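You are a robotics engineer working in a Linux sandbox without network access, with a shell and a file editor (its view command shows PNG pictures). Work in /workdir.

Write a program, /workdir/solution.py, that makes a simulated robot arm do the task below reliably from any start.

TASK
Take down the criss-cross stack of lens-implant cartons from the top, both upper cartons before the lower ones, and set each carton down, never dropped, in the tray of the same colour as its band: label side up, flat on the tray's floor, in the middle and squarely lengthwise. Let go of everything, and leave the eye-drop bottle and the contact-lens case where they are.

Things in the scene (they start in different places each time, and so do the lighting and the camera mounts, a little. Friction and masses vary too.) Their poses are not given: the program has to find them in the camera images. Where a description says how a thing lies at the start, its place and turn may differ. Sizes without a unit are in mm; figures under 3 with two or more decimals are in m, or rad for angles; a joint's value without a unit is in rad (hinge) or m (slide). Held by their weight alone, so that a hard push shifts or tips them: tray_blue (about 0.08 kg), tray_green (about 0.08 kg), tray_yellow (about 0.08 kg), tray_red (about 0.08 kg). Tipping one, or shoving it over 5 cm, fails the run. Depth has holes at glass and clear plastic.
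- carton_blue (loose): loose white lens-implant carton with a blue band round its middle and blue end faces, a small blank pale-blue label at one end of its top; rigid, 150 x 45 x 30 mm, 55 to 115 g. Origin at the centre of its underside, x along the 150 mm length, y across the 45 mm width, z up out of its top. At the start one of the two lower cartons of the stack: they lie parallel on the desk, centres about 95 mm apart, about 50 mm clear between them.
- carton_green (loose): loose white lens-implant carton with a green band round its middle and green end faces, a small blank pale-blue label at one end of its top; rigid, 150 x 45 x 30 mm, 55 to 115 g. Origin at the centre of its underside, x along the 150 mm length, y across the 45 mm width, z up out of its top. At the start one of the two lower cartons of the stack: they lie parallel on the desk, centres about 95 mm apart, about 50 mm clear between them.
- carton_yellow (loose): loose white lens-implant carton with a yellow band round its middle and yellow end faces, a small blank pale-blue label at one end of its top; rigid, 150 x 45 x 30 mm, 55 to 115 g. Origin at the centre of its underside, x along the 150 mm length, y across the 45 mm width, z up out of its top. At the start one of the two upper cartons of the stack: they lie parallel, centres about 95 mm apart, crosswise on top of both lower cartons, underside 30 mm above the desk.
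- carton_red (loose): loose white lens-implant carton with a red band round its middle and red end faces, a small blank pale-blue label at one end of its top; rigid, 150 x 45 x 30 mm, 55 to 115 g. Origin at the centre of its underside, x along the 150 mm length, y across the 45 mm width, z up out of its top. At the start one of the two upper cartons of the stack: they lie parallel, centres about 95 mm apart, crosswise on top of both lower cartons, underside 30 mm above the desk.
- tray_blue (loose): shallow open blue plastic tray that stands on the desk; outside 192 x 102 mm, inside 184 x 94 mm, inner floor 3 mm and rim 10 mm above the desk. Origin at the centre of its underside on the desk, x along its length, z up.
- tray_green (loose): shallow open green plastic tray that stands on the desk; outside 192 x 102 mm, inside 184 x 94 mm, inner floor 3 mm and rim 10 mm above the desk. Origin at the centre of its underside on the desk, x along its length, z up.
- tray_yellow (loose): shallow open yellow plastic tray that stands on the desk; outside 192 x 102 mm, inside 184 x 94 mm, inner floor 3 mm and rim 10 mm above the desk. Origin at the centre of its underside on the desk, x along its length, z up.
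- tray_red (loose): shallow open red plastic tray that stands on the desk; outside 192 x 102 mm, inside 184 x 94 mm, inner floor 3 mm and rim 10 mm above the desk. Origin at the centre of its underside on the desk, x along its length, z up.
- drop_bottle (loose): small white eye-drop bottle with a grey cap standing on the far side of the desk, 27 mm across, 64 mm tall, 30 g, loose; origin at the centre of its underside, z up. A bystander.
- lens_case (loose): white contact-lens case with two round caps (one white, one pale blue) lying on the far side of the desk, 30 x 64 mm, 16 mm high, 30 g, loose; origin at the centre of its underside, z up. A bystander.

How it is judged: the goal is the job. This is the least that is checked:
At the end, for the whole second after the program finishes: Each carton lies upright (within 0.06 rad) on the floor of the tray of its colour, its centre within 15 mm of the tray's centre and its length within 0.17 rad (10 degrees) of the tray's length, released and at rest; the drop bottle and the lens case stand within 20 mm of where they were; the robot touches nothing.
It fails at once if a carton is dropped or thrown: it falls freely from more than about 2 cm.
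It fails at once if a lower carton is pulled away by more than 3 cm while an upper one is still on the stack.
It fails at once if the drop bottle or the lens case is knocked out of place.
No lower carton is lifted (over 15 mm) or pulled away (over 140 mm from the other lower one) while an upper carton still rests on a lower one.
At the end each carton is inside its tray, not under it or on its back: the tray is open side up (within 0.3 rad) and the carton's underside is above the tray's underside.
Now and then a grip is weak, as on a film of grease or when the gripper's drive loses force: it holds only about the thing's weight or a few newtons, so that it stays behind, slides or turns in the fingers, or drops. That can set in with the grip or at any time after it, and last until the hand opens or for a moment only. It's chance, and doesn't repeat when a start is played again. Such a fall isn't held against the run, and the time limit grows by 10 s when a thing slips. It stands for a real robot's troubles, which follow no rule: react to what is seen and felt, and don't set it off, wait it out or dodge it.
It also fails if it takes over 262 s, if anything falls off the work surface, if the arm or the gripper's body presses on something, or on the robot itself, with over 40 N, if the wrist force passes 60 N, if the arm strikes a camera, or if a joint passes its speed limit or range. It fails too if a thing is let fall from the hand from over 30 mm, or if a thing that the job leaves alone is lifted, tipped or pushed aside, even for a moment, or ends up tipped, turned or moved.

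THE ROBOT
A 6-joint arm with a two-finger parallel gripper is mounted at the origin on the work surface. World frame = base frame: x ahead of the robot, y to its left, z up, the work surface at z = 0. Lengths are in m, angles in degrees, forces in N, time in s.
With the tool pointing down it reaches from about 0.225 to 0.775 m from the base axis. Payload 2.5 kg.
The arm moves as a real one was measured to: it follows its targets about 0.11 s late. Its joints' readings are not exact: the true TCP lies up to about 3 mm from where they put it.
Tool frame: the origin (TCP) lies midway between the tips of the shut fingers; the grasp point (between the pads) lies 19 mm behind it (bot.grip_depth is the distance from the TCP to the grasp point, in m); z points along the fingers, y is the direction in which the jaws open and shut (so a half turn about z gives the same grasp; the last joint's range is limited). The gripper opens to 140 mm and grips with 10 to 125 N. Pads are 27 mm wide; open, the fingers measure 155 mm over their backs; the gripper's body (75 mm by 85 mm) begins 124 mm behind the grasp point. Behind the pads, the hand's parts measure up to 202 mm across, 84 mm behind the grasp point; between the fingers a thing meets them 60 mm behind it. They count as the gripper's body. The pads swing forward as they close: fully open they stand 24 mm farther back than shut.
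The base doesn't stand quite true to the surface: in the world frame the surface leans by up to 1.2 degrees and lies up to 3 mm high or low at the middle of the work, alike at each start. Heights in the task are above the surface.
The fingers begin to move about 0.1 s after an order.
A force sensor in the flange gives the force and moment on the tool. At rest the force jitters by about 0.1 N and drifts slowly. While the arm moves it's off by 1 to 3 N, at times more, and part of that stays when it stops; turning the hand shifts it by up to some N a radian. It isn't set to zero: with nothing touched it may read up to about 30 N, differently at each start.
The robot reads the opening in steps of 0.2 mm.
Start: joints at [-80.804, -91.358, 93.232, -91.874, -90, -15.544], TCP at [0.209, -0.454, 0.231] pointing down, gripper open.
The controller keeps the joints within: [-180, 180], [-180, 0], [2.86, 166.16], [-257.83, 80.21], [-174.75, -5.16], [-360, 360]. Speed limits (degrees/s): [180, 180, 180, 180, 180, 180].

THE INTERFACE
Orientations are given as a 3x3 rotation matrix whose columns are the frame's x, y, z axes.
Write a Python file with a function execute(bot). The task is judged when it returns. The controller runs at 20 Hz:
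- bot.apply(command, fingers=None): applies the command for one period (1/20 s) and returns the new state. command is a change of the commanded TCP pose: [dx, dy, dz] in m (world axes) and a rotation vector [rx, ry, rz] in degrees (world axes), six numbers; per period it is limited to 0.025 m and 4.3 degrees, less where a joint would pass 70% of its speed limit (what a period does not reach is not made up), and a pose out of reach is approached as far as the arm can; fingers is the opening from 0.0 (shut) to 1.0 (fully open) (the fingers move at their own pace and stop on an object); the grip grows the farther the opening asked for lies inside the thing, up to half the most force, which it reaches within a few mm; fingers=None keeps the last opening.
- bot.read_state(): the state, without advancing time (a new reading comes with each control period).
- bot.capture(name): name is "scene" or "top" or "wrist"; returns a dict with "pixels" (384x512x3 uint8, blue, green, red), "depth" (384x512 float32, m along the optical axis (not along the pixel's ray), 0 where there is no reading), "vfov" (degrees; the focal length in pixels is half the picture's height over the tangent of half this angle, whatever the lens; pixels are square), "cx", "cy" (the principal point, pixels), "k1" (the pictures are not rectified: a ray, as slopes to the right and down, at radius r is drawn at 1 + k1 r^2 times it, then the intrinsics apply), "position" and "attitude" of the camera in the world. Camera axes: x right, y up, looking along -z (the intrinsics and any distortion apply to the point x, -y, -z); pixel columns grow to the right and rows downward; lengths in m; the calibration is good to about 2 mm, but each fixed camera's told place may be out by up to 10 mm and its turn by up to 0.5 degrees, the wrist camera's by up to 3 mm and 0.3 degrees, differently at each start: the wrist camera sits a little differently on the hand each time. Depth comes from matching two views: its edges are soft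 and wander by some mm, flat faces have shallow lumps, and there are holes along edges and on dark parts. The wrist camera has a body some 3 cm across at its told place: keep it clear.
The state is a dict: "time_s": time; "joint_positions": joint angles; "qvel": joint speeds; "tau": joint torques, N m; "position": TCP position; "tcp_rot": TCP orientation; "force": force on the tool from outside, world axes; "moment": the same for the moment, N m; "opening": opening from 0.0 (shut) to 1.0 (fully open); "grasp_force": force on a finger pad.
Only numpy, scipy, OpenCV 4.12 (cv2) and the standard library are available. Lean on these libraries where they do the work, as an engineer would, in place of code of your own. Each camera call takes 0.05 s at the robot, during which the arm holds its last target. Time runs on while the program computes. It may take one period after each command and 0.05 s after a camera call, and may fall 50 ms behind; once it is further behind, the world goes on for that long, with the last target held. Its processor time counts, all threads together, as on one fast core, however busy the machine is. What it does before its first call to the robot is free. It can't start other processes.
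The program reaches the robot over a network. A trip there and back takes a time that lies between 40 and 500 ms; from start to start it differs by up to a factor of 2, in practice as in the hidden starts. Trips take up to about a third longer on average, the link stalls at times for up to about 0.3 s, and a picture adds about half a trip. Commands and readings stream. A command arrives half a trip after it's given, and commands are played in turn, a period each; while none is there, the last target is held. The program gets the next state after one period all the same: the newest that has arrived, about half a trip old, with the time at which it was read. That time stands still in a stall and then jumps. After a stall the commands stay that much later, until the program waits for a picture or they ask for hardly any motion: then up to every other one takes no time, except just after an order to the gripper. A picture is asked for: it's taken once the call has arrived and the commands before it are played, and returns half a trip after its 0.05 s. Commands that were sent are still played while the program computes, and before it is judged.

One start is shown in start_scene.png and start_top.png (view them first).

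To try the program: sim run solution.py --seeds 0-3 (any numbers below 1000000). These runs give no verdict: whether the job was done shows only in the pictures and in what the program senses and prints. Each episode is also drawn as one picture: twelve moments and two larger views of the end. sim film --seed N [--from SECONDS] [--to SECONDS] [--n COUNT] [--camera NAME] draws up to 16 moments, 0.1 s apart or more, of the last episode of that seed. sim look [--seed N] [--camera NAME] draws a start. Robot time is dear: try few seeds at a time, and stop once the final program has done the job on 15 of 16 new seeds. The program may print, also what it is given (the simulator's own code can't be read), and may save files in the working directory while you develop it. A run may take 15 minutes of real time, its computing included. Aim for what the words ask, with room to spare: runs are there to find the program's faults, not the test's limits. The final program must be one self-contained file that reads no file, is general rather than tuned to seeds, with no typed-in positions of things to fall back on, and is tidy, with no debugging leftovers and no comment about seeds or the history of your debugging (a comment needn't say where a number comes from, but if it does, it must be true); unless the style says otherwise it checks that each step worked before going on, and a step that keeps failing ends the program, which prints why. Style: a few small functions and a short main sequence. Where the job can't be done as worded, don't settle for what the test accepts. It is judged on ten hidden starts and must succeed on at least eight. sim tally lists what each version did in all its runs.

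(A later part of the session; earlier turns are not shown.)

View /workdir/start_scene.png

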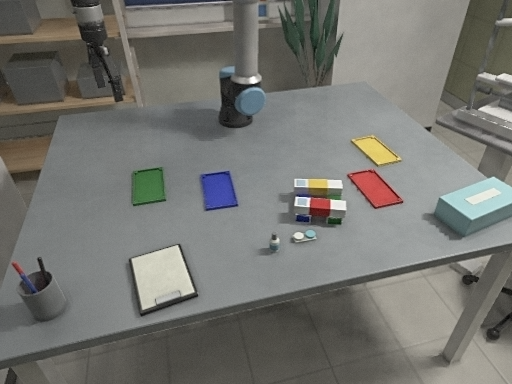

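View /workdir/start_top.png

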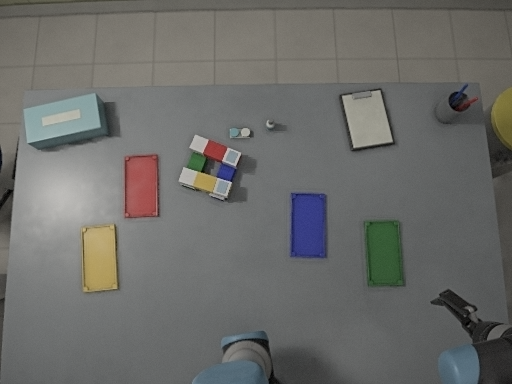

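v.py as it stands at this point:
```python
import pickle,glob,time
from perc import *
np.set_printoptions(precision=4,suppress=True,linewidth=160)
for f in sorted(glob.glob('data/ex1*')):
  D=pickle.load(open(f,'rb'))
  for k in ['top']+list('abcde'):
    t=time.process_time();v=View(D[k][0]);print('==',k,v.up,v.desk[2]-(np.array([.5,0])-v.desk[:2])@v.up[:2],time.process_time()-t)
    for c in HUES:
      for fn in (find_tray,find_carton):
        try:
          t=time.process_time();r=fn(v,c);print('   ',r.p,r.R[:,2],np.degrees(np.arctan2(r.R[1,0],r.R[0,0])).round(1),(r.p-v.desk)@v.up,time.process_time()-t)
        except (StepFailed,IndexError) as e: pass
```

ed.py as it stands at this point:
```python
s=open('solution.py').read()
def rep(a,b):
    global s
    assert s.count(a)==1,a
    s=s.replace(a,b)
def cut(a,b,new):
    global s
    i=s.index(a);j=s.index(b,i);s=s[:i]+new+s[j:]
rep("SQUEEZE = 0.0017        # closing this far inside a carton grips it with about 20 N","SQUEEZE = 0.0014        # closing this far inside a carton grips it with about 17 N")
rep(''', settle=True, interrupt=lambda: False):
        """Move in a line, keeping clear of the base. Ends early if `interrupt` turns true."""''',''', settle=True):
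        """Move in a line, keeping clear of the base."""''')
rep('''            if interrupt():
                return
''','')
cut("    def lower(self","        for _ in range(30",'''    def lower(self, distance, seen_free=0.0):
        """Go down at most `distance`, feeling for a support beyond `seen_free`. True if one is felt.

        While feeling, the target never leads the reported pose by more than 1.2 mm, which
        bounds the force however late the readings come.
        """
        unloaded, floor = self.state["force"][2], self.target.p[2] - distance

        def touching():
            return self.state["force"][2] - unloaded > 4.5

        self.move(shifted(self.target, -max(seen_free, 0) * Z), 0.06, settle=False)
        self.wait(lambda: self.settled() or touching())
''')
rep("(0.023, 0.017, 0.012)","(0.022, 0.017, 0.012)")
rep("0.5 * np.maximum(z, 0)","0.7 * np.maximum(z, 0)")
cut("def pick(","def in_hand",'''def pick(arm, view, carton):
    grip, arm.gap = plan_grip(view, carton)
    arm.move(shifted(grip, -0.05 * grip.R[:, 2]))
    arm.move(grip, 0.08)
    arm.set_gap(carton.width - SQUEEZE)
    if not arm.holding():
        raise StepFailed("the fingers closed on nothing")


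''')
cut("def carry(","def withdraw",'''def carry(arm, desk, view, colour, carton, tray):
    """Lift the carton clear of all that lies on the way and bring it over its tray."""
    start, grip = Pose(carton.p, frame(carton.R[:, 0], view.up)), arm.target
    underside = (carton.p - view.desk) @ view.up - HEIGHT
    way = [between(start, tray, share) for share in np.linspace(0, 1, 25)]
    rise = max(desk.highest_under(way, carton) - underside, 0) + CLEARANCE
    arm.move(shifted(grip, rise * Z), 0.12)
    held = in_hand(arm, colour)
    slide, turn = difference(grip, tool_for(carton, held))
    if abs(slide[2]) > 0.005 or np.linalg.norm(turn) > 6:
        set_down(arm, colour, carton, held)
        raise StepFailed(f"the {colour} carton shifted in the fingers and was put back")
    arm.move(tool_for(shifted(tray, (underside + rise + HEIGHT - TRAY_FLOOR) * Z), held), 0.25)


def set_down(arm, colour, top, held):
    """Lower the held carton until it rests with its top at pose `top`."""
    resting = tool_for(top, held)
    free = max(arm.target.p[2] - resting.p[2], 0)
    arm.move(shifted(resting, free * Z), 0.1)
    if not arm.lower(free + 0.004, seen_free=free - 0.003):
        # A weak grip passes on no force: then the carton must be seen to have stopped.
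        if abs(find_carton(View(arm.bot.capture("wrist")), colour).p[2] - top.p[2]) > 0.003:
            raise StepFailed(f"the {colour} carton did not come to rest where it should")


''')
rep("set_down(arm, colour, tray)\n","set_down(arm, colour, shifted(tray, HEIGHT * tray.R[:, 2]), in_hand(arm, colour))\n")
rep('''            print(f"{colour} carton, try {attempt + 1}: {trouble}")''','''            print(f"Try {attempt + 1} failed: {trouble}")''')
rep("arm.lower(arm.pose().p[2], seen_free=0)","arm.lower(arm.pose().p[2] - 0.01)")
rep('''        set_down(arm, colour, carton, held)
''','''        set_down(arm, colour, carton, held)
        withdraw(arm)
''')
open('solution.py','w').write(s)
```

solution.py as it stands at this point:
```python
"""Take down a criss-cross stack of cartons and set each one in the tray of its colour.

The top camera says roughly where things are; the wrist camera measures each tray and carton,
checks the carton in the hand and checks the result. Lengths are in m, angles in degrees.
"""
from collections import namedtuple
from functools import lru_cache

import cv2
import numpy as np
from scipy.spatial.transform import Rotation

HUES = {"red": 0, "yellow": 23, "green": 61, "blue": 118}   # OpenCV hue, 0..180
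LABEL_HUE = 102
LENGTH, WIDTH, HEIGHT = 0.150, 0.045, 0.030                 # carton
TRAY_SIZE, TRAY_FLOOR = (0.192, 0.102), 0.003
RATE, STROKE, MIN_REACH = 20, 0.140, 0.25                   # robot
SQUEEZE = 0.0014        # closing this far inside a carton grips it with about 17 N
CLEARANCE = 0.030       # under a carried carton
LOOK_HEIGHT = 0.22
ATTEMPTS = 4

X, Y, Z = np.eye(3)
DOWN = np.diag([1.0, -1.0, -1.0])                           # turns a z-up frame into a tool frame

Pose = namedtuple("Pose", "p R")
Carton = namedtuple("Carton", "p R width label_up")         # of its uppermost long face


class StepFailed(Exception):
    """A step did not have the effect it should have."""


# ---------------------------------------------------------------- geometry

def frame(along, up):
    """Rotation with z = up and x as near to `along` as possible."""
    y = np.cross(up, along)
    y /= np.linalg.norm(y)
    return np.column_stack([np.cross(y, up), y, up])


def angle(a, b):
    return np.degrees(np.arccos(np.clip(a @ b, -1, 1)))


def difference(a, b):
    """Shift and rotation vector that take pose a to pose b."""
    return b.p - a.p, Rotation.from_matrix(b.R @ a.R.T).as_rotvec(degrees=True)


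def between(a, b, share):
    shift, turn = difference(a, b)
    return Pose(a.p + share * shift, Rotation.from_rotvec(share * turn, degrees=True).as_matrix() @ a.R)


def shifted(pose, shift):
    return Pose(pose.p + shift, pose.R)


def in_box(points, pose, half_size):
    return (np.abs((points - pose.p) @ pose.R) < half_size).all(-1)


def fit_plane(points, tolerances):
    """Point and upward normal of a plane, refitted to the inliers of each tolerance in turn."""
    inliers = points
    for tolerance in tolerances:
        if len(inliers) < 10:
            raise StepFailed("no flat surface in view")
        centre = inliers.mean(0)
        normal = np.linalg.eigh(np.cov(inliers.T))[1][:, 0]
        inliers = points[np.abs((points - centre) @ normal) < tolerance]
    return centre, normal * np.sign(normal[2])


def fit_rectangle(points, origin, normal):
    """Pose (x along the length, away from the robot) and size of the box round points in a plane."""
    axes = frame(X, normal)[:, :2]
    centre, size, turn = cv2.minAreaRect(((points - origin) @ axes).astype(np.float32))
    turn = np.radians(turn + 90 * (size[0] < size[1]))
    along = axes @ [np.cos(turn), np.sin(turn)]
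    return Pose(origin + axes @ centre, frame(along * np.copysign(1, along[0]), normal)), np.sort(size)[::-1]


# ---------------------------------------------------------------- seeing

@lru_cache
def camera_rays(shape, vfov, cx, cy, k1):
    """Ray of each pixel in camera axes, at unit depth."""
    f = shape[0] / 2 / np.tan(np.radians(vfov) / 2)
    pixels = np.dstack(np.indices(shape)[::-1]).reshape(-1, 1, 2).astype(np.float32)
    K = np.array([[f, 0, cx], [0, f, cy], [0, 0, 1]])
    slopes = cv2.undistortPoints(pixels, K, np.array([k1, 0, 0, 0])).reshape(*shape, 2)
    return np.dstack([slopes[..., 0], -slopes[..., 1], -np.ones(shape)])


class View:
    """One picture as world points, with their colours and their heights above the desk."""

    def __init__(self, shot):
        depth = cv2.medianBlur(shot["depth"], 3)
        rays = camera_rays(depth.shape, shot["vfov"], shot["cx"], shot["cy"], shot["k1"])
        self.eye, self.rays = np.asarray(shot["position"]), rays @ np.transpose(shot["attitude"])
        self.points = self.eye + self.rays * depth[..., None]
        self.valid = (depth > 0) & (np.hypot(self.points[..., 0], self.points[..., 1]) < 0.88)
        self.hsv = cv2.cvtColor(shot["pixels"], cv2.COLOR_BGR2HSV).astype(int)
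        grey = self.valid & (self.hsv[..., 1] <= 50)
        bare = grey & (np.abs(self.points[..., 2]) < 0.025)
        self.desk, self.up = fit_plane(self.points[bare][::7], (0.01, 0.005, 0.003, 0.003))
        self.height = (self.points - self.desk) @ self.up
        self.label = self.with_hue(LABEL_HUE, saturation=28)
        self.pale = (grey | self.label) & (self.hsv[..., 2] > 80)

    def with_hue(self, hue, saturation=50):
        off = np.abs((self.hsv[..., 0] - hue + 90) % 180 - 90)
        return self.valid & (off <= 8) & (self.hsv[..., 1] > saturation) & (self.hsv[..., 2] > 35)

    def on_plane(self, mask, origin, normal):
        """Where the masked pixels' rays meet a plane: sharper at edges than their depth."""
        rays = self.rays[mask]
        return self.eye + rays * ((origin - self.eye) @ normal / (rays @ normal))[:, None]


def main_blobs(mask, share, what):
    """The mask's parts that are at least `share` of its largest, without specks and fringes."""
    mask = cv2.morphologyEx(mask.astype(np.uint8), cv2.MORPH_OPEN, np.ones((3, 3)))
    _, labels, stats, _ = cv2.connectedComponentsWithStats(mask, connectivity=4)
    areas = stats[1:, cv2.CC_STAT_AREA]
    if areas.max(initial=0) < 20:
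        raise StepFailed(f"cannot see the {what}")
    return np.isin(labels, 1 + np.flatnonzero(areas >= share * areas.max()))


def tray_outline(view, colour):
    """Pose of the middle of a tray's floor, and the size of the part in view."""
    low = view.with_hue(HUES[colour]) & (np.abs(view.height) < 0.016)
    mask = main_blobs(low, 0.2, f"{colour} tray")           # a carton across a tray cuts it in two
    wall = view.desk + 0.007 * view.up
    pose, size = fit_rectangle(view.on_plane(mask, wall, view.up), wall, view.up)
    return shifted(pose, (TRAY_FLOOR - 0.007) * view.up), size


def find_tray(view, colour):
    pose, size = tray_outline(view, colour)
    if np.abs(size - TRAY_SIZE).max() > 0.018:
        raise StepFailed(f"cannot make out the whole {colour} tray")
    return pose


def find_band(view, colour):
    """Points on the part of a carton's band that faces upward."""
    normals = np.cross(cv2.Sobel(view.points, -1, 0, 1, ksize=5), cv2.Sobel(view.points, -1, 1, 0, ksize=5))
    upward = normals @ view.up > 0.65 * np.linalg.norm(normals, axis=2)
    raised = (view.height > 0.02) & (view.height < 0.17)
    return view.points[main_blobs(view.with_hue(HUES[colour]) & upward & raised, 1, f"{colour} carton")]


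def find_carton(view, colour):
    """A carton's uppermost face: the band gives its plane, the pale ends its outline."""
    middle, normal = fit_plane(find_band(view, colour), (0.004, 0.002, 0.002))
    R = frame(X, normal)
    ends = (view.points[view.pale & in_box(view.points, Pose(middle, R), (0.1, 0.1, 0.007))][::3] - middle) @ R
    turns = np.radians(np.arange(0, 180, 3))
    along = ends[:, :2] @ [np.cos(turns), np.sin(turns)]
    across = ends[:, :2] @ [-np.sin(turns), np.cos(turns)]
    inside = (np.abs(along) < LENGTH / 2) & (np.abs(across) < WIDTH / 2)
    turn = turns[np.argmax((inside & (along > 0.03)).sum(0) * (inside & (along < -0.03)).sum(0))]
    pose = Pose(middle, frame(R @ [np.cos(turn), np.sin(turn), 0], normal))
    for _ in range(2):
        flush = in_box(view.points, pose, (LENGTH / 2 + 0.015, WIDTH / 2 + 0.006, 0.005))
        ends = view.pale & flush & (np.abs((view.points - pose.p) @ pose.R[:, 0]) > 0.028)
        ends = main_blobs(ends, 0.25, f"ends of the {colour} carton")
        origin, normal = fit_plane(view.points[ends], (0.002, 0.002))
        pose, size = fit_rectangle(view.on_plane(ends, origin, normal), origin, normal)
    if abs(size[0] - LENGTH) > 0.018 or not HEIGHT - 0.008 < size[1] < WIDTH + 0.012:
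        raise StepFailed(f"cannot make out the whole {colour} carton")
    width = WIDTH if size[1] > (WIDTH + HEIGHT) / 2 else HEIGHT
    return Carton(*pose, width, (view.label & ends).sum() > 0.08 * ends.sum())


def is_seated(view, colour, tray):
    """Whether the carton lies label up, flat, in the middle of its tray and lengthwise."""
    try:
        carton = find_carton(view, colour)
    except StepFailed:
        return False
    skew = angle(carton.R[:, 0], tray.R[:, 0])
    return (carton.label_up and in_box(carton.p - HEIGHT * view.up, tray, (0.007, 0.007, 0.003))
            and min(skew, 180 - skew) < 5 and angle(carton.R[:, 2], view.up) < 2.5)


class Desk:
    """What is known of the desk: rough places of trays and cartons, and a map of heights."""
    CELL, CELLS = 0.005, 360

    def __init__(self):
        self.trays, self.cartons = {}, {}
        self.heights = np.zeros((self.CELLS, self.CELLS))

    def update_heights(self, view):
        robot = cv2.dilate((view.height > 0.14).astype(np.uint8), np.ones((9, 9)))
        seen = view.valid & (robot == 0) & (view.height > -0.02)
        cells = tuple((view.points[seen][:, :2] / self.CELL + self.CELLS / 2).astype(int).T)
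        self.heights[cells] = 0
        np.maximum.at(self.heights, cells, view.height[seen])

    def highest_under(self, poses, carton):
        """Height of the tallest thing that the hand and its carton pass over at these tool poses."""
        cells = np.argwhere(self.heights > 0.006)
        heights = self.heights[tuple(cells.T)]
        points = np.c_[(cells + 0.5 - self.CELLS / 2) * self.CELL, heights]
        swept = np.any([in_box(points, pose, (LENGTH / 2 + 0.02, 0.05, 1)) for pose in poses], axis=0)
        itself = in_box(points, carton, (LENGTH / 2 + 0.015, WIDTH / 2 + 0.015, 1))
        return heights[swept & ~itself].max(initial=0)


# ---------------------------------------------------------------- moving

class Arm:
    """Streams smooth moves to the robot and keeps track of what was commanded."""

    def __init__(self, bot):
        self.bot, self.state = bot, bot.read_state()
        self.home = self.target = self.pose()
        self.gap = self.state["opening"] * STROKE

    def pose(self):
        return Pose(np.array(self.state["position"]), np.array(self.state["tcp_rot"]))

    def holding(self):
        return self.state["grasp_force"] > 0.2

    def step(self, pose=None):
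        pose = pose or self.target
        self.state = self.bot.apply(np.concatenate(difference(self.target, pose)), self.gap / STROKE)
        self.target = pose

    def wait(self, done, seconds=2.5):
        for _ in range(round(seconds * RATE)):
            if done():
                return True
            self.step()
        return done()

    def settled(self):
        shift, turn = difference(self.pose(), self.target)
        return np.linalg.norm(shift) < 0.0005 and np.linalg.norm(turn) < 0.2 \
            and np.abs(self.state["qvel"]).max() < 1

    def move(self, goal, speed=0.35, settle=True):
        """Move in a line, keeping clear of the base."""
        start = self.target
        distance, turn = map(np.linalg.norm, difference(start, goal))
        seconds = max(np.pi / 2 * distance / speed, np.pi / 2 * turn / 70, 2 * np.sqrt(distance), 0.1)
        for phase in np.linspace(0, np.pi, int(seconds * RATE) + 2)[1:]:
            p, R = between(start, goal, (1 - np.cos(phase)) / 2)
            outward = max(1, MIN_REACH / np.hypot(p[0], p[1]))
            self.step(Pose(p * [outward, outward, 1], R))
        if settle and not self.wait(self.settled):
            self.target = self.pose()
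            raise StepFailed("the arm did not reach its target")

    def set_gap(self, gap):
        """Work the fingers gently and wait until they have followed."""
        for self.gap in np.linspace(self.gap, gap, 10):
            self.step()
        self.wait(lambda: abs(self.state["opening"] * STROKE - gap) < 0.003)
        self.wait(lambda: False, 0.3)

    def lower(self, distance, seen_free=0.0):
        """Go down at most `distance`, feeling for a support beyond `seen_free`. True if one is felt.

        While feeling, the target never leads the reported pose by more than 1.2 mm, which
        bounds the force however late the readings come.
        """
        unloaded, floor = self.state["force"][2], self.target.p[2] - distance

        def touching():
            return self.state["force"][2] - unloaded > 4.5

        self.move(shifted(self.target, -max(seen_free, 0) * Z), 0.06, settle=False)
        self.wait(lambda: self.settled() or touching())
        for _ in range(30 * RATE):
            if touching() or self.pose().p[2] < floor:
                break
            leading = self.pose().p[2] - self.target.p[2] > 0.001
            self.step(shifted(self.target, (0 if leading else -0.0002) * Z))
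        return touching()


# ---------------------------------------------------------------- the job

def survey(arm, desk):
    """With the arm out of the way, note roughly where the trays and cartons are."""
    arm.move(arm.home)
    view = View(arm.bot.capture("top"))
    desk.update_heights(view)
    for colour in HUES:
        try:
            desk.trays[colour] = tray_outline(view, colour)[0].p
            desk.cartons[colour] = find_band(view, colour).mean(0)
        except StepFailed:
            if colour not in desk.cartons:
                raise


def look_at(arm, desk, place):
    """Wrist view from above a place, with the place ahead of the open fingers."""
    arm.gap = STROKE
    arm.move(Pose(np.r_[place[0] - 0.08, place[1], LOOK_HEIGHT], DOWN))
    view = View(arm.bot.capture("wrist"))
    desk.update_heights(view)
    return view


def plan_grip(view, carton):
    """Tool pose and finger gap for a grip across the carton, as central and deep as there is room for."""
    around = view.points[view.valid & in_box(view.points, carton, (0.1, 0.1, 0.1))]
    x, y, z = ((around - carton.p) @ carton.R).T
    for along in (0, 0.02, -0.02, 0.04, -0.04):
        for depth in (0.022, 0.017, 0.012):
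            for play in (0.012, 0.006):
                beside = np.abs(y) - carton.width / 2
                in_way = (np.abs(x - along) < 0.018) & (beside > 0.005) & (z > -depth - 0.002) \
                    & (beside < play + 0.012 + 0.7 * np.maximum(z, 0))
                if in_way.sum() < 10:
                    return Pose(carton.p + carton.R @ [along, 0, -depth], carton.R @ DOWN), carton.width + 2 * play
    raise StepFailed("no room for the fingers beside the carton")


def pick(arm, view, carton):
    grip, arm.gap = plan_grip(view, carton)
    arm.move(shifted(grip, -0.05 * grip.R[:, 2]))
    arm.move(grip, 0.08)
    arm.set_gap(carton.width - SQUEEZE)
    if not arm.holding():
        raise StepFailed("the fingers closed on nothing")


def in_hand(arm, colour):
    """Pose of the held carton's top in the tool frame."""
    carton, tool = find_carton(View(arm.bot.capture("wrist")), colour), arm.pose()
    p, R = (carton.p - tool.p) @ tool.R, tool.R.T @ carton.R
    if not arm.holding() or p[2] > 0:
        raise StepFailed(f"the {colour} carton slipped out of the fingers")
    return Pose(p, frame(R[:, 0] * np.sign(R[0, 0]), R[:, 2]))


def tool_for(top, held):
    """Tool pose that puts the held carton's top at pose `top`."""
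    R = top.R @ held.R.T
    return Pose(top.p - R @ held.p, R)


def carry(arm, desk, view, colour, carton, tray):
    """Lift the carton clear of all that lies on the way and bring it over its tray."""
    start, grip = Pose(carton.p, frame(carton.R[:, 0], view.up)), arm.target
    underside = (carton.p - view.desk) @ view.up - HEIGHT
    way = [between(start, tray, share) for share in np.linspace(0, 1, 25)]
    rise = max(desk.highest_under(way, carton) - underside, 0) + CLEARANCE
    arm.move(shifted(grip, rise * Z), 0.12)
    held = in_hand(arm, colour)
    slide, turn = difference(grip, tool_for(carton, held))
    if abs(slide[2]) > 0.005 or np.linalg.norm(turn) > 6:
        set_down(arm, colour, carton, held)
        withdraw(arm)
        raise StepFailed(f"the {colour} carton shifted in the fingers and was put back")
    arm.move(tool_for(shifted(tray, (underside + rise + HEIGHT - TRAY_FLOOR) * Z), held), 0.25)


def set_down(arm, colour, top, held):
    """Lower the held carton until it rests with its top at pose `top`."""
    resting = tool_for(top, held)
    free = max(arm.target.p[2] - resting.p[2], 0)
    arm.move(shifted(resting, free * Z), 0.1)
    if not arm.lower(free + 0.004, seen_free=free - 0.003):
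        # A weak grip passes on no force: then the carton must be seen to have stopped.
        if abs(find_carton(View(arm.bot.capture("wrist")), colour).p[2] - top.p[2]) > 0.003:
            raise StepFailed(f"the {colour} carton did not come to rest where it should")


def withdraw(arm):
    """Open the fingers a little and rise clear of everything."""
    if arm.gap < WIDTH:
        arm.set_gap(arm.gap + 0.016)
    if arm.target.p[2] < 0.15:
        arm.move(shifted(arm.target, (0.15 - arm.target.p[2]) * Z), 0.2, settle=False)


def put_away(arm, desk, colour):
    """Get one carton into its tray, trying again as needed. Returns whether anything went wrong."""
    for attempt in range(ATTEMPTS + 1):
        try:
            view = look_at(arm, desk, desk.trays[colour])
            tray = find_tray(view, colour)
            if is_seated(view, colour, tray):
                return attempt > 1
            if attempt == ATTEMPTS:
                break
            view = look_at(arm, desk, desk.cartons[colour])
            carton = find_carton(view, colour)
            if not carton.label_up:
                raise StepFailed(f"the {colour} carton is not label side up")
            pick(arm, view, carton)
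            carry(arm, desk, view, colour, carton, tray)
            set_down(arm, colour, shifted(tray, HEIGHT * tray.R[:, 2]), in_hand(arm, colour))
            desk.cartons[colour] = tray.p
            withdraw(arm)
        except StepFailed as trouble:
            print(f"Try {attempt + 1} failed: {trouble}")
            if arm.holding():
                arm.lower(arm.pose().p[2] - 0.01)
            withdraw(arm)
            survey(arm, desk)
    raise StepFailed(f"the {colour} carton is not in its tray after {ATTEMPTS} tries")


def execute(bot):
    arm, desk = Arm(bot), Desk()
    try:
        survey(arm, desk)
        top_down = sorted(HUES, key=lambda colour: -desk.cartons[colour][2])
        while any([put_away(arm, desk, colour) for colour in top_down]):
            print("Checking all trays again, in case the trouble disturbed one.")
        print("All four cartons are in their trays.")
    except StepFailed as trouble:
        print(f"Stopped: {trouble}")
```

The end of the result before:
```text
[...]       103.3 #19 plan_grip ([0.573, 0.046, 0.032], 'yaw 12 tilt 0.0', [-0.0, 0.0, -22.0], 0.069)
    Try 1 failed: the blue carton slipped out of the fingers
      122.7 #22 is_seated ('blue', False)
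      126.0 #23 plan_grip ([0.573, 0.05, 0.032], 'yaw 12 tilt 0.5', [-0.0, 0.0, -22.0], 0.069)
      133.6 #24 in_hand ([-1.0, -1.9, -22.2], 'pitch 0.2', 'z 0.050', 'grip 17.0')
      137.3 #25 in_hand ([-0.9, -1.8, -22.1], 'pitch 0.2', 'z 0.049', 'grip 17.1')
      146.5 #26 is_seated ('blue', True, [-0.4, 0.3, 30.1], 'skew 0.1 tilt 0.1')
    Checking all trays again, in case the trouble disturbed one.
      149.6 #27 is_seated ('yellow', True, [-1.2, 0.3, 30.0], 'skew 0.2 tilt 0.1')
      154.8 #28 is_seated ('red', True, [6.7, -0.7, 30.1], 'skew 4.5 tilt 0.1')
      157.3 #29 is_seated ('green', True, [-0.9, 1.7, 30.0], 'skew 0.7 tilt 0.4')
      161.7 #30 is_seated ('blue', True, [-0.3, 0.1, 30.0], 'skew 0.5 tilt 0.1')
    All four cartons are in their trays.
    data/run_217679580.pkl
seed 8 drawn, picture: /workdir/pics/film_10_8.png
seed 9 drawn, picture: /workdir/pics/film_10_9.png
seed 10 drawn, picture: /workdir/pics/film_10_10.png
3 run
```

```bash
cd /workdir; cat > v.py <<'E'
import pickle,glob
from solution import *
def sh(f,i): return pickle.load(open(f'data/run_{f}.pkl','rb'))[0][i][1]['pixels']
im=[sh(217696243,16),sh(217696243,26),sh(217652084,12),sh(217652084,10),sh(217652084,13),sh(217679580,12)]
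cv2.imwrite('m.png',np.vstack([np.hstack(im[:3]),np.hstack(im[3:])]))
for f in glob.glob('data/run*'):
    S=pickle.load(open(f,'rb'))[0];v=View(S[0][1])
    print([ (c,len(find_band(v,c)),(tray_outline(v,c)[1]*1000).round().tolist()) for c in HUES])
    sz=[];cs=[]
    for n,s,st in S:
        if n=='wrist':
            v=View(s)
            for c in HUES:
                try:
                    p,z=tray_outline(v,c)
                    if np.linalg.norm(p.p[:2]-st['position'][:2]-[.08,0])<.03 and st['position'][2]>.2: sz.append(z)
                except StepFailed:pass
    print('   ',np.min(sz,0),np.max(sz,0))
E
python3 v.py
```

View /workdir/m.png

```text
[('red', 255, [199.0, 110.0]), ('yellow', 248, [201.0, 115.0]), ('green', 146, [192.0, 105.0]), ('blue', 157, [198.0, 112.0])]
    [0.19333419 0.10317296] [0.19751601 0.10756005]
[('red', 224, [198.0, 110.0]), ('yellow', 259, [200.0, 113.0]), ('green', 153, [194.0, 106.0]), ('blue', 169, [201.0, 111.0])]
    [0.19408618 0.10429877] [0.19846702 0.10797261]
[('red', 235, [194.0, 109.0]), ('yellow', 272, [198.0, 114.0]), ('green', 142, [193.0, 106.0]), ('blue', 163, [199.0, 112.0])]
    [0.19223942 0.10228712] [0.19629999 0.10834561]
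[('red', 262, [198.0, 113.0]), ('yellow', 255, [200.0, 113.0]), ('green', 112, [190.0, 106.0]), ('blue', 133, [198.0, 109.0])]
    [0.19327533 0.10293245] [0.19720496 0.10807566]
[('red', 241, [200.0, 111.0]), ('yellow', 241, [201.0, 111.0]), ('green', 181, [194.0, 106.0]), ('blue', 150, [201.0, 113.0])]
    [0.19373164 0.10426625] [0.1973704  0.10731091]
[('red', 240, [197.0, 109.0]), ('yellow', 237, [199.0, 114.0]), ('green', 158, [193.0, 103.0]), ('blue', 122, [199.0, 110.0])]
    [0.19427733 0.10247494] [0.1977745 0.1090176]
[('red', 247, [197.0, 110.0]), ('yellow', 267, [199.0, 111.0]), ('green', 167, [188.0, 104.0]), ('blue', 158, [200.0, 112.0])]
    [0.01724112 0.00349452] [0.1977157  0.10776721]
```

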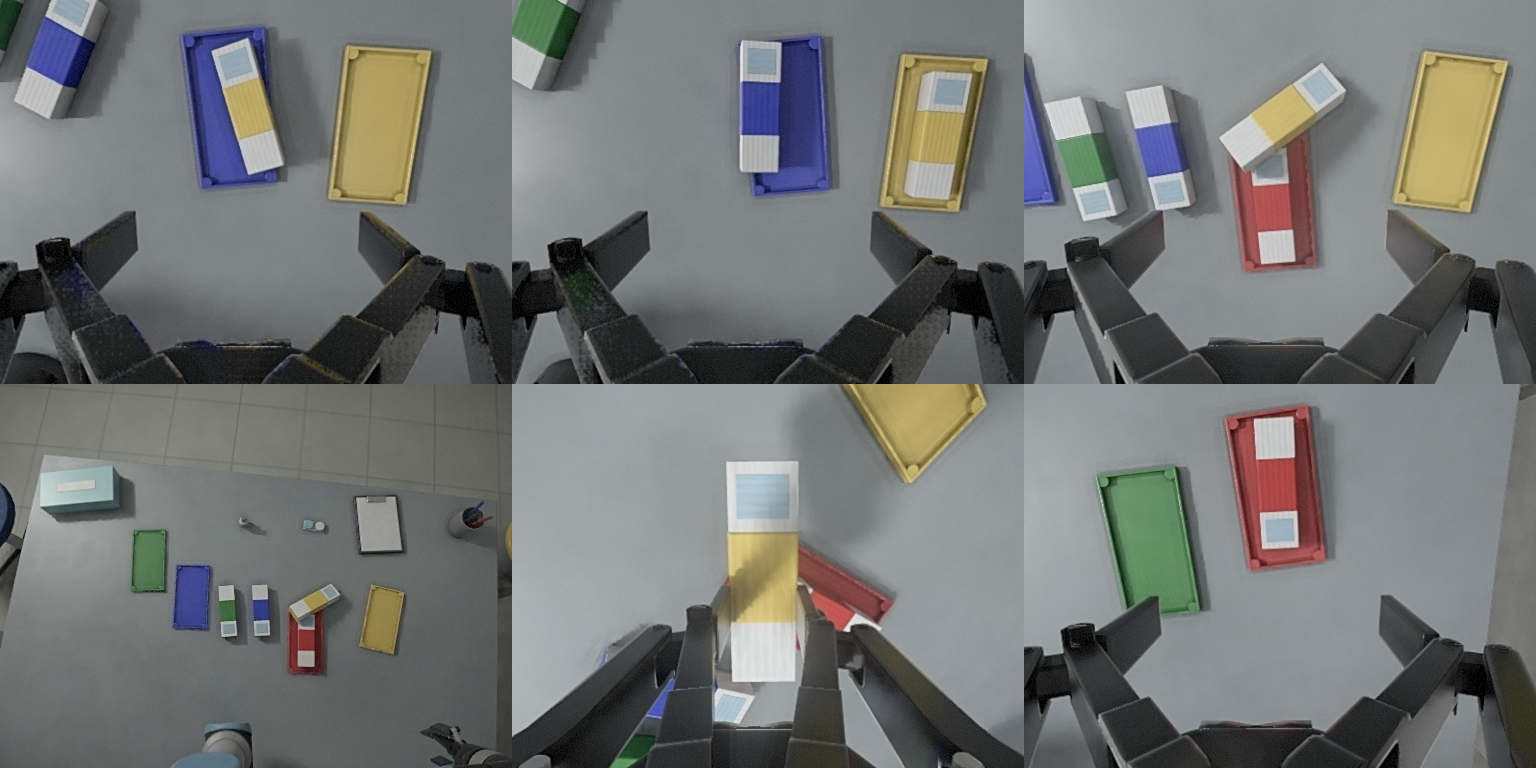

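```bash
cd /workdir; cat > ed2.py <<'E'
exec(open('ed.py').read().split('rep("SQUEEZE')[0])
rep("ATTEMPTS = 4\n","ROLL = 43               # a carton on its side tips over beyond 34 degrees\nATTEMPTS = 5\n")
rep("(0.007, 0.007, 0.003)","(0.005, 0.005, 0.003)")
rep("180 - skew) < 5","180 - skew) < 3.5")
rep("(0, 0.02, -0.02, 0.04, -0.04)","(0, -0.02, 0.015, -0.04)")
cut("def look_at(","    view = View",'''def look_at(arm, desk, place, heading=X):
    """Wrist view from above a place, with the place ahead of the open fingers."""
    R = frame(heading, Z)
    arm.gap = STROKE
    arm.move(Pose(np.r_[place[:2], LOOK_HEIGHT] - 0.08 * R[:, 0], R @ DOWN))
''')
rep("    underside = (carton.p - view.desk) @ view.up - HEIGHT\n","    tall = WIDTH + HEIGHT - carton.width\n    underside = (carton.p - view.desk) @ view.up - tall\n")
rep("(underside + rise + HEIGHT - TRAY_FLOOR)","(underside + rise + tall - TRAY_FLOOR)")
rep("def plan_grip(view, carton):","def plan_grip(view, carton, depths):")
rep("for depth in (0.022, 0.017, 0.012):","for depth in depths:")
rep('''def pick(arm, view, carton):
    grip, arm.gap = plan_grip(view, carton)''','''def pick(arm, view, carton, depths=(0.022, 0.017, 0.012)):
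    grip, arm.gap = plan_grip(view, carton, depths)''')
cut("def withdraw","def execute",'''def withdraw(arm):
    """Open the fingers a little and back out along them, clear of everything."""
    if arm.gap < WIDTH:
        arm.set_gap(arm.gap + 0.016)
    back = max(0.15 - arm.target.p[2], 0)
    arm.move(shifted(arm.target, -back * arm.target.R[:, 2]), 0.2, settle=False)


def label_side(arm, desk, carton):
    """Which way (+1 or -1 along its y) the label of a carton on its side faces."""
    seen = {}
    for side in (1, -1):
        view = look_at(arm, desk, carton.p + side * 0.15 * carton.R[:, 1], carton.R[:, 0])
        face = shifted(carton, carton.R @ [0, side * HEIGHT / 2, -WIDTH / 2])
        seen[side] = (view.label & in_box(view.points, face, (LENGTH / 2, 0.008, WIDTH / 2))).sum()
    return max(seen, key=seen.get)


def roll_upright(arm, desk, view, colour, carton, tray):
    """Stand a carton that fell on its side on one edge in its tray, so that it settles label up."""
    side = label_side(arm, desk, carton)
    if desk.highest_under([shifted(tray, -side * 0.1 * tray.R[:, 1])], carton) > 0.045:
        raise StepFailed(f"no room to roll the {colour} carton upright")
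    R = tray.R @ Rotation.from_rotvec(side * ROLL * X, degrees=True).as_matrix()
    edge = tray.p + side * WIDTH / 2 * tray.R[:, 1]
    pick(arm, view, carton, depths=(0.014,))
    carry(arm, desk, view, colour, carton, tray)
    set_down(arm, colour, Pose(edge + R @ [0, side * HEIGHT / 2, WIDTH], R), in_hand(arm, colour))


def transfer(arm, desk, colour, tray):
    """Take a carton from wherever it lies and leave it in its tray."""
    view = look_at(arm, desk, desk.cartons[colour])
    carton = find_carton(view, colour)
    if carton.label_up:
        pick(arm, view, carton)
        carry(arm, desk, view, colour, carton, tray)
        set_down(arm, colour, shifted(tray, HEIGHT * tray.R[:, 2]), in_hand(arm, colour))
    elif carton.width == HEIGHT:
        roll_upright(arm, desk, view, colour, carton, tray)
    else:
        raise StepFailed(f"the {colour} carton lies label side down")
    desk.cartons[colour] = tray.p
    withdraw(arm)


def recover(arm, desk):
    """Put down whatever is still held, then find out where things are now."""
    if arm.holding():
        arm.lower(arm.pose().p[2] - 0.01)
    withdraw(arm)
    survey(arm, desk)


def put_away(arm, desk, colour):
    """Get one carton seated in its tray, trying again as needed. True if there was trouble."""
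    tray, troubled = None, False
    for attempt in range(ATTEMPTS + 1):
        try:
            view = look_at(arm, desk, desk.trays[colour])
            tray = find_tray(view, colour, last_seen=tray)
            if is_seated(view, colour, tray):
                return troubled
            if attempt < ATTEMPTS:
                transfer(arm, desk, colour, tray)
        except StepFailed as trouble:
            print(f"Try {attempt + 1} failed: {trouble}")
            troubled = True
            recover(arm, desk)
    raise StepFailed(f"the {colour} carton is not seated in its tray after {ATTEMPTS} tries")


''')
cut("def find_tray(","def find_band",'''def find_tray(view, colour, last_seen=None):
    """A tray's pose; `last_seen` stands in while a fallen carton hides part of it."""
    pose, size = tray_outline(view, colour)
    if np.abs(size - TRAY_SIZE).max() < 0.012:
        return pose
    if last_seen is None:
        raise StepFailed(f"cannot make out the whole {colour} tray")
    return last_seen


''')
rep("size - TRAY_SIZE).max() < 0.012","size - TRAY_SIZE - COLOUR_BLEED).max() < 0.010")
rep("LABEL_HUE = 102\n","LABEL_HUE = 102\nCOLOUR_BLEED = 0.004    # a coloured thing looks about this much too large\n")
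open('solution.py','w').write(s)
E
python3 ed2.py
cat > inj2.py <<'E'

# ---- development-only fault injection: leave some cartons on their side on the desk
_seen=set();_tr=transfer;_n=[0]
_wrap('label_side',lambda a,r:r)
def transfer(arm,desk,colour,tray):
    if colour in _seen or colour not in('red','blue'): return _tr(arm,desk,colour,tray)
    _seen.add(colour);_n[0]+=1;sd=1 if _n[0]%2 else -1
    view=look_at(arm,desk,desk.cartons[colour]);c=find_carton(view,colour)
    pick(arm,view,c,(0.012,));arm.move(shifted(arm.target,.08*Z));h=in_hand(arm,colour)
    R=Rotation.from_euler('xz',[sd*66,20*sd],degrees=True).as_matrix()
    arm.move(tool_for(Pose(np.array([.3,0,.14]),R),h))
    arm.move(tool_for(Pose(np.array([.3,0,.052]),R),h),.08)
    arm.set_gap(.056);arm.move(shifted(arm.target,-.04*arm.target.R[:,2]));arm.move(shifted(arm.target,.13*Z))
    raise StepFailed('INJECTED side drop')
E
cat solution.py hook.py inj2.py > devi.py; sim run devi.py --seeds 4,6
```

```text
seed 4: ran (187.77 s, 3.1 s of it while the program computed)
  peaks (forces smoothed over 0.04 s; joint_speed as a share of its limit): {'wrist_N': 14.55, 'joint_speed': 0.56}
  printed:
      6.3 #1 is_seated ('red', False)
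      10.0 #2 plan_grip ([0.572, -0.018, 0.063], 'yaw -75 tilt 0.7', [-0.0, -0.0, -12.0], 0.069)
      17.4 #3 in_hand ([1.4, 0.6, -11.9], 'pitch 0.1', 'z 0.131', 'grip 14.6')
    Try 1 failed: INJECTED side drop
      36.5 #5 is_seated ('red', False)
      40.0 #6 plan_grip ([0.288, 0.038, 0.033], 'yaw 20 tilt 0.5', [-0.0, 0.0, -22.0], 0.069)
      46.7 #7 in_hand ([0.9, 0.4, -21.8], 'pitch 0.1', 'z 0.051', 'grip 17.4')
      50.8 #8 in_hand ([0.9, 0.0, -21.6], 'pitch 0.1', 'z 0.049', 'grip 17.4')
      60.0 #9 is_seated ('red', True, [-1.2, -0.6, 29.9], 'skew 0.8 tilt 0.2')
      65.7 #10 is_seated ('yellow', False)
      69.6 #11 plan_grip ([0.665, 0.002, 0.063], 'yaw -78 tilt 0.5', [-0.0, -0.0, -22.0], 0.069)
      77.3 #12 in_hand ([1.1, 0.6, -21.9], 'pitch 0.1', 'z 0.072', 'grip 17.0')
      82.1 #13 in_hand ([0.8, 0.5, -21.8], 'pitch 0.1', 'z 0.076', 'grip 17.1')
      91.5 #14 is_seated ('yellow', True, [0.1, 0.3, 29.9], 'skew 0.8 tilt 0.1')
      94.2 #15 is_seated ('green', False)
      96.9 #16 plan_grip ([0.63, -0.057, 0.033], 'yaw 14 tilt 0.5', [0.0, -0.0, -22.0], 0.069)
      103.6 #17 in_hand ([1.0, 0.6, -21.7], 'pitch 0.1', 'z 0.051', 'grip 17.1')
      106.5 #18 in_hand ([1.0, 0.5, -21.6], 'pitch 0.1', 'z 0.053', 'grip 17.1')
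      115.7 #19 is_seated ('green', True, [-1.0, 0.9, 30.0], 'skew 0.6 tilt 0.1')
      119.2 #20 is_seated ('blue', False)
      121.4 #21 plan_grip ([0.609, 0.034, 0.032], 'yaw 15 tilt 0.4', [0.0, -0.0, -12.0], 0.069)
      127.9 #22 in_hand ([0.9, -0.1, -11.7], 'pitch 0.2', 'z 0.100', 'grip 14.7')
    Try 1 failed: INJECTED side drop
      145.3 #24 is_seated ('blue', False)
      148.8 #25 plan_grip ([0.288, -0.032, 0.034], 'yaw -16 tilt 0.6', [0.0, 0.0, -22.0], 0.069)
      155.5 #26 in_hand ([1.3, 0.3, -21.8], 'pitch 0.2', 'z 0.052', 'grip 17.2')
      159.5 #27 in_hand ([1.2, 0.4, -21.6], 'pitch 0.1', 'z 0.050', 'grip 16.9')
      171.6 #29 is_seated ('blue', True, [-0.6, 0.1, 29.9], 'skew 0.6 tilt 0.1')
    Checking all trays again, in case the trouble disturbed one.
      174.6 #30 is_seated ('red', True, [-0.2, -0.7, 29.9], 'skew 0.2 tilt 0.2')
      180.1 #31 is_seated ('yellow', True, [-0.4, 0.8, 30.0], 'skew 0.4 tilt 0.1')
      182.7 #32 is_seated ('green', True, [-1.7, 0.6, 29.9], 'skew 0.5 tilt 0.1')
      186.1 #33 is_seated ('blue', True, [-1.3, 0.0, 30.0], 'skew 0.3 tilt 0.2')
    All four cartons are in their trays.
    data/run_217982501.pkl
seed 6: ran (196.64 s, 2.98 s of it while the program computed)
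  peaks (forces smoothed over 0.04 s; joint_speed as a share of its limit): {'wrist_N': 14.92, 'joint_speed': 0.54}
  printed:
      5.6 #1 is_seated ('red', False)
      8.1 #2 plan_grip ([0.564, 0.038, 0.066], 'yaw -16 tilt 0.5', [0.0, 0.0, -12.0], 0.069)
      14.2 #3 in_hand ([0.0, 1.3, -12.2], 'pitch 0.0', 'z 0.134', 'grip 13.7')
    Try 1 failed: INJECTED side drop
      31.5 #5 is_seated ('red', False)
      34.3 #6 plan_grip ([0.286, 0.035, 0.036], 'yaw 23 tilt 0.7', [0.0, -0.0, -22.0], 0.069)
      40.5 #7 in_hand ([1.7, 1.4, -22.3], 'pitch 0.1', 'z 0.055', 'grip 16.2')
      44.0 #8 in_hand ([1.6, 1.0, -22.1], 'pitch 0.0', 'z 0.052', 'grip 16.2')
      51.9 #9 is_seated ('red', True, [-1.1, 0.5, 30.1], 'skew 0.2 tilt 0.2')
      56.4 #10 is_seated ('yellow', False)
      60.1 #11 plan_grip ([0.601, 0.131, 0.065], 'yaw -19 tilt 0.4', [0.0, 0.0, -22.0], 0.069)
    Try 1 failed: the yellow carton slipped out of the fingers
      75.3 #14 is_seated ('yellow', False)
      79.0 #15 plan_grip ([0.601, 0.131, 0.065], 'yaw -20 tilt 0.4', [0.0, 0.0, -22.0], 0.069)
      85.0 #16 in_hand ([0.0, 1.4, -22.4], 'pitch 0.0', 'z 0.074', 'grip 16.2')
      89.6 #17 in_hand ([-0.6, 1.6, -22.2], 'pitch -0.0', 'z 0.078', 'grip 16.2')
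      98.0 #18 is_seated ('yellow', True, [0.1, 2.0, 30.1], 'skew 0.7 tilt 0.1')
      103.6 #19 is_seated ('green', False)
      107.0 #20 plan_grip ([0.628, 0.069, 0.035], 'yaw 71 tilt 0.5', [-0.0, 0.0, -22.0], 0.069)
      114.1 #21 in_hand ([0.5, 1.1, -22.3], 'pitch 0.2', 'z 0.077', 'grip 16.2')
      118.5 #22 in_hand ([0.2, 1.7, -22.2], 'pitch 0.2', 'z 0.075', 'grip 16.2')
      127.3 #23 is_seated ('green', True, [-0.5, 1.7, 30.2], 'skew 0.4 tilt 0.3')
      131.4 #24 is_seated ('blue', False)
      133.9 #25 plan_grip ([0.538, 0.099, 0.035], 'yaw 71 tilt 0.4', [-0.0, 0.0, -12.0], 0.069)
      141.0 #26 in_hand ([0.1, 0.8, -12.2], 'pitch 0.2', 'z 0.103', 'grip 13.6')
    Try 1 failed: INJECTED side drop
      157.3 #28 is_seated ('blue', False)
      160.2 #29 plan_grip ([0.288, -0.033, 0.037], 'yaw -19 tilt 0.4', [0.0, 0.0, -22.0], 0.069)
      166.2 #30 in_hand ([0.4, 1.5, -22.5], 'pitch 0.0', 'z 0.055', 'grip 16.2')
      169.7 #31 in_hand ([0.0, 1.4, -22.3], 'pitch 0.0', 'z 0.055', 'grip 16.2')
      177.7 #32 is_seated ('blue', True, [-0.5, 1.7, 30.1], 'skew 0.3 tilt 0.1')
    Checking all trays again, in case the trouble disturbed one.
      181.1 #33 is_seated ('red', True, [-1.2, 0.8, 30.1], 'skew 0.1 tilt 0.4')
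      185.6 #34 is_seated ('yellow', True, [-0.4, 2.1, 30.1], 'skew 1.0 tilt 0.1')
      190.8 #35 is_seated ('green', True, [-0.2, 1.6, 30.0], 'skew 0.6 tilt 0.3')
      195.0 #36 is_seated ('blue', True, [-0.8, 2.1, 30.1], 'skew 0.2 tilt 0.3')
    All four cartons are in their trays.
    data/run_217988675.pkl
seed 4 drawn, picture: /workdir/pics/film_12_4.png
seed 6 drawn, picture: /workdir/pics/film_12_6.png
2 run
```

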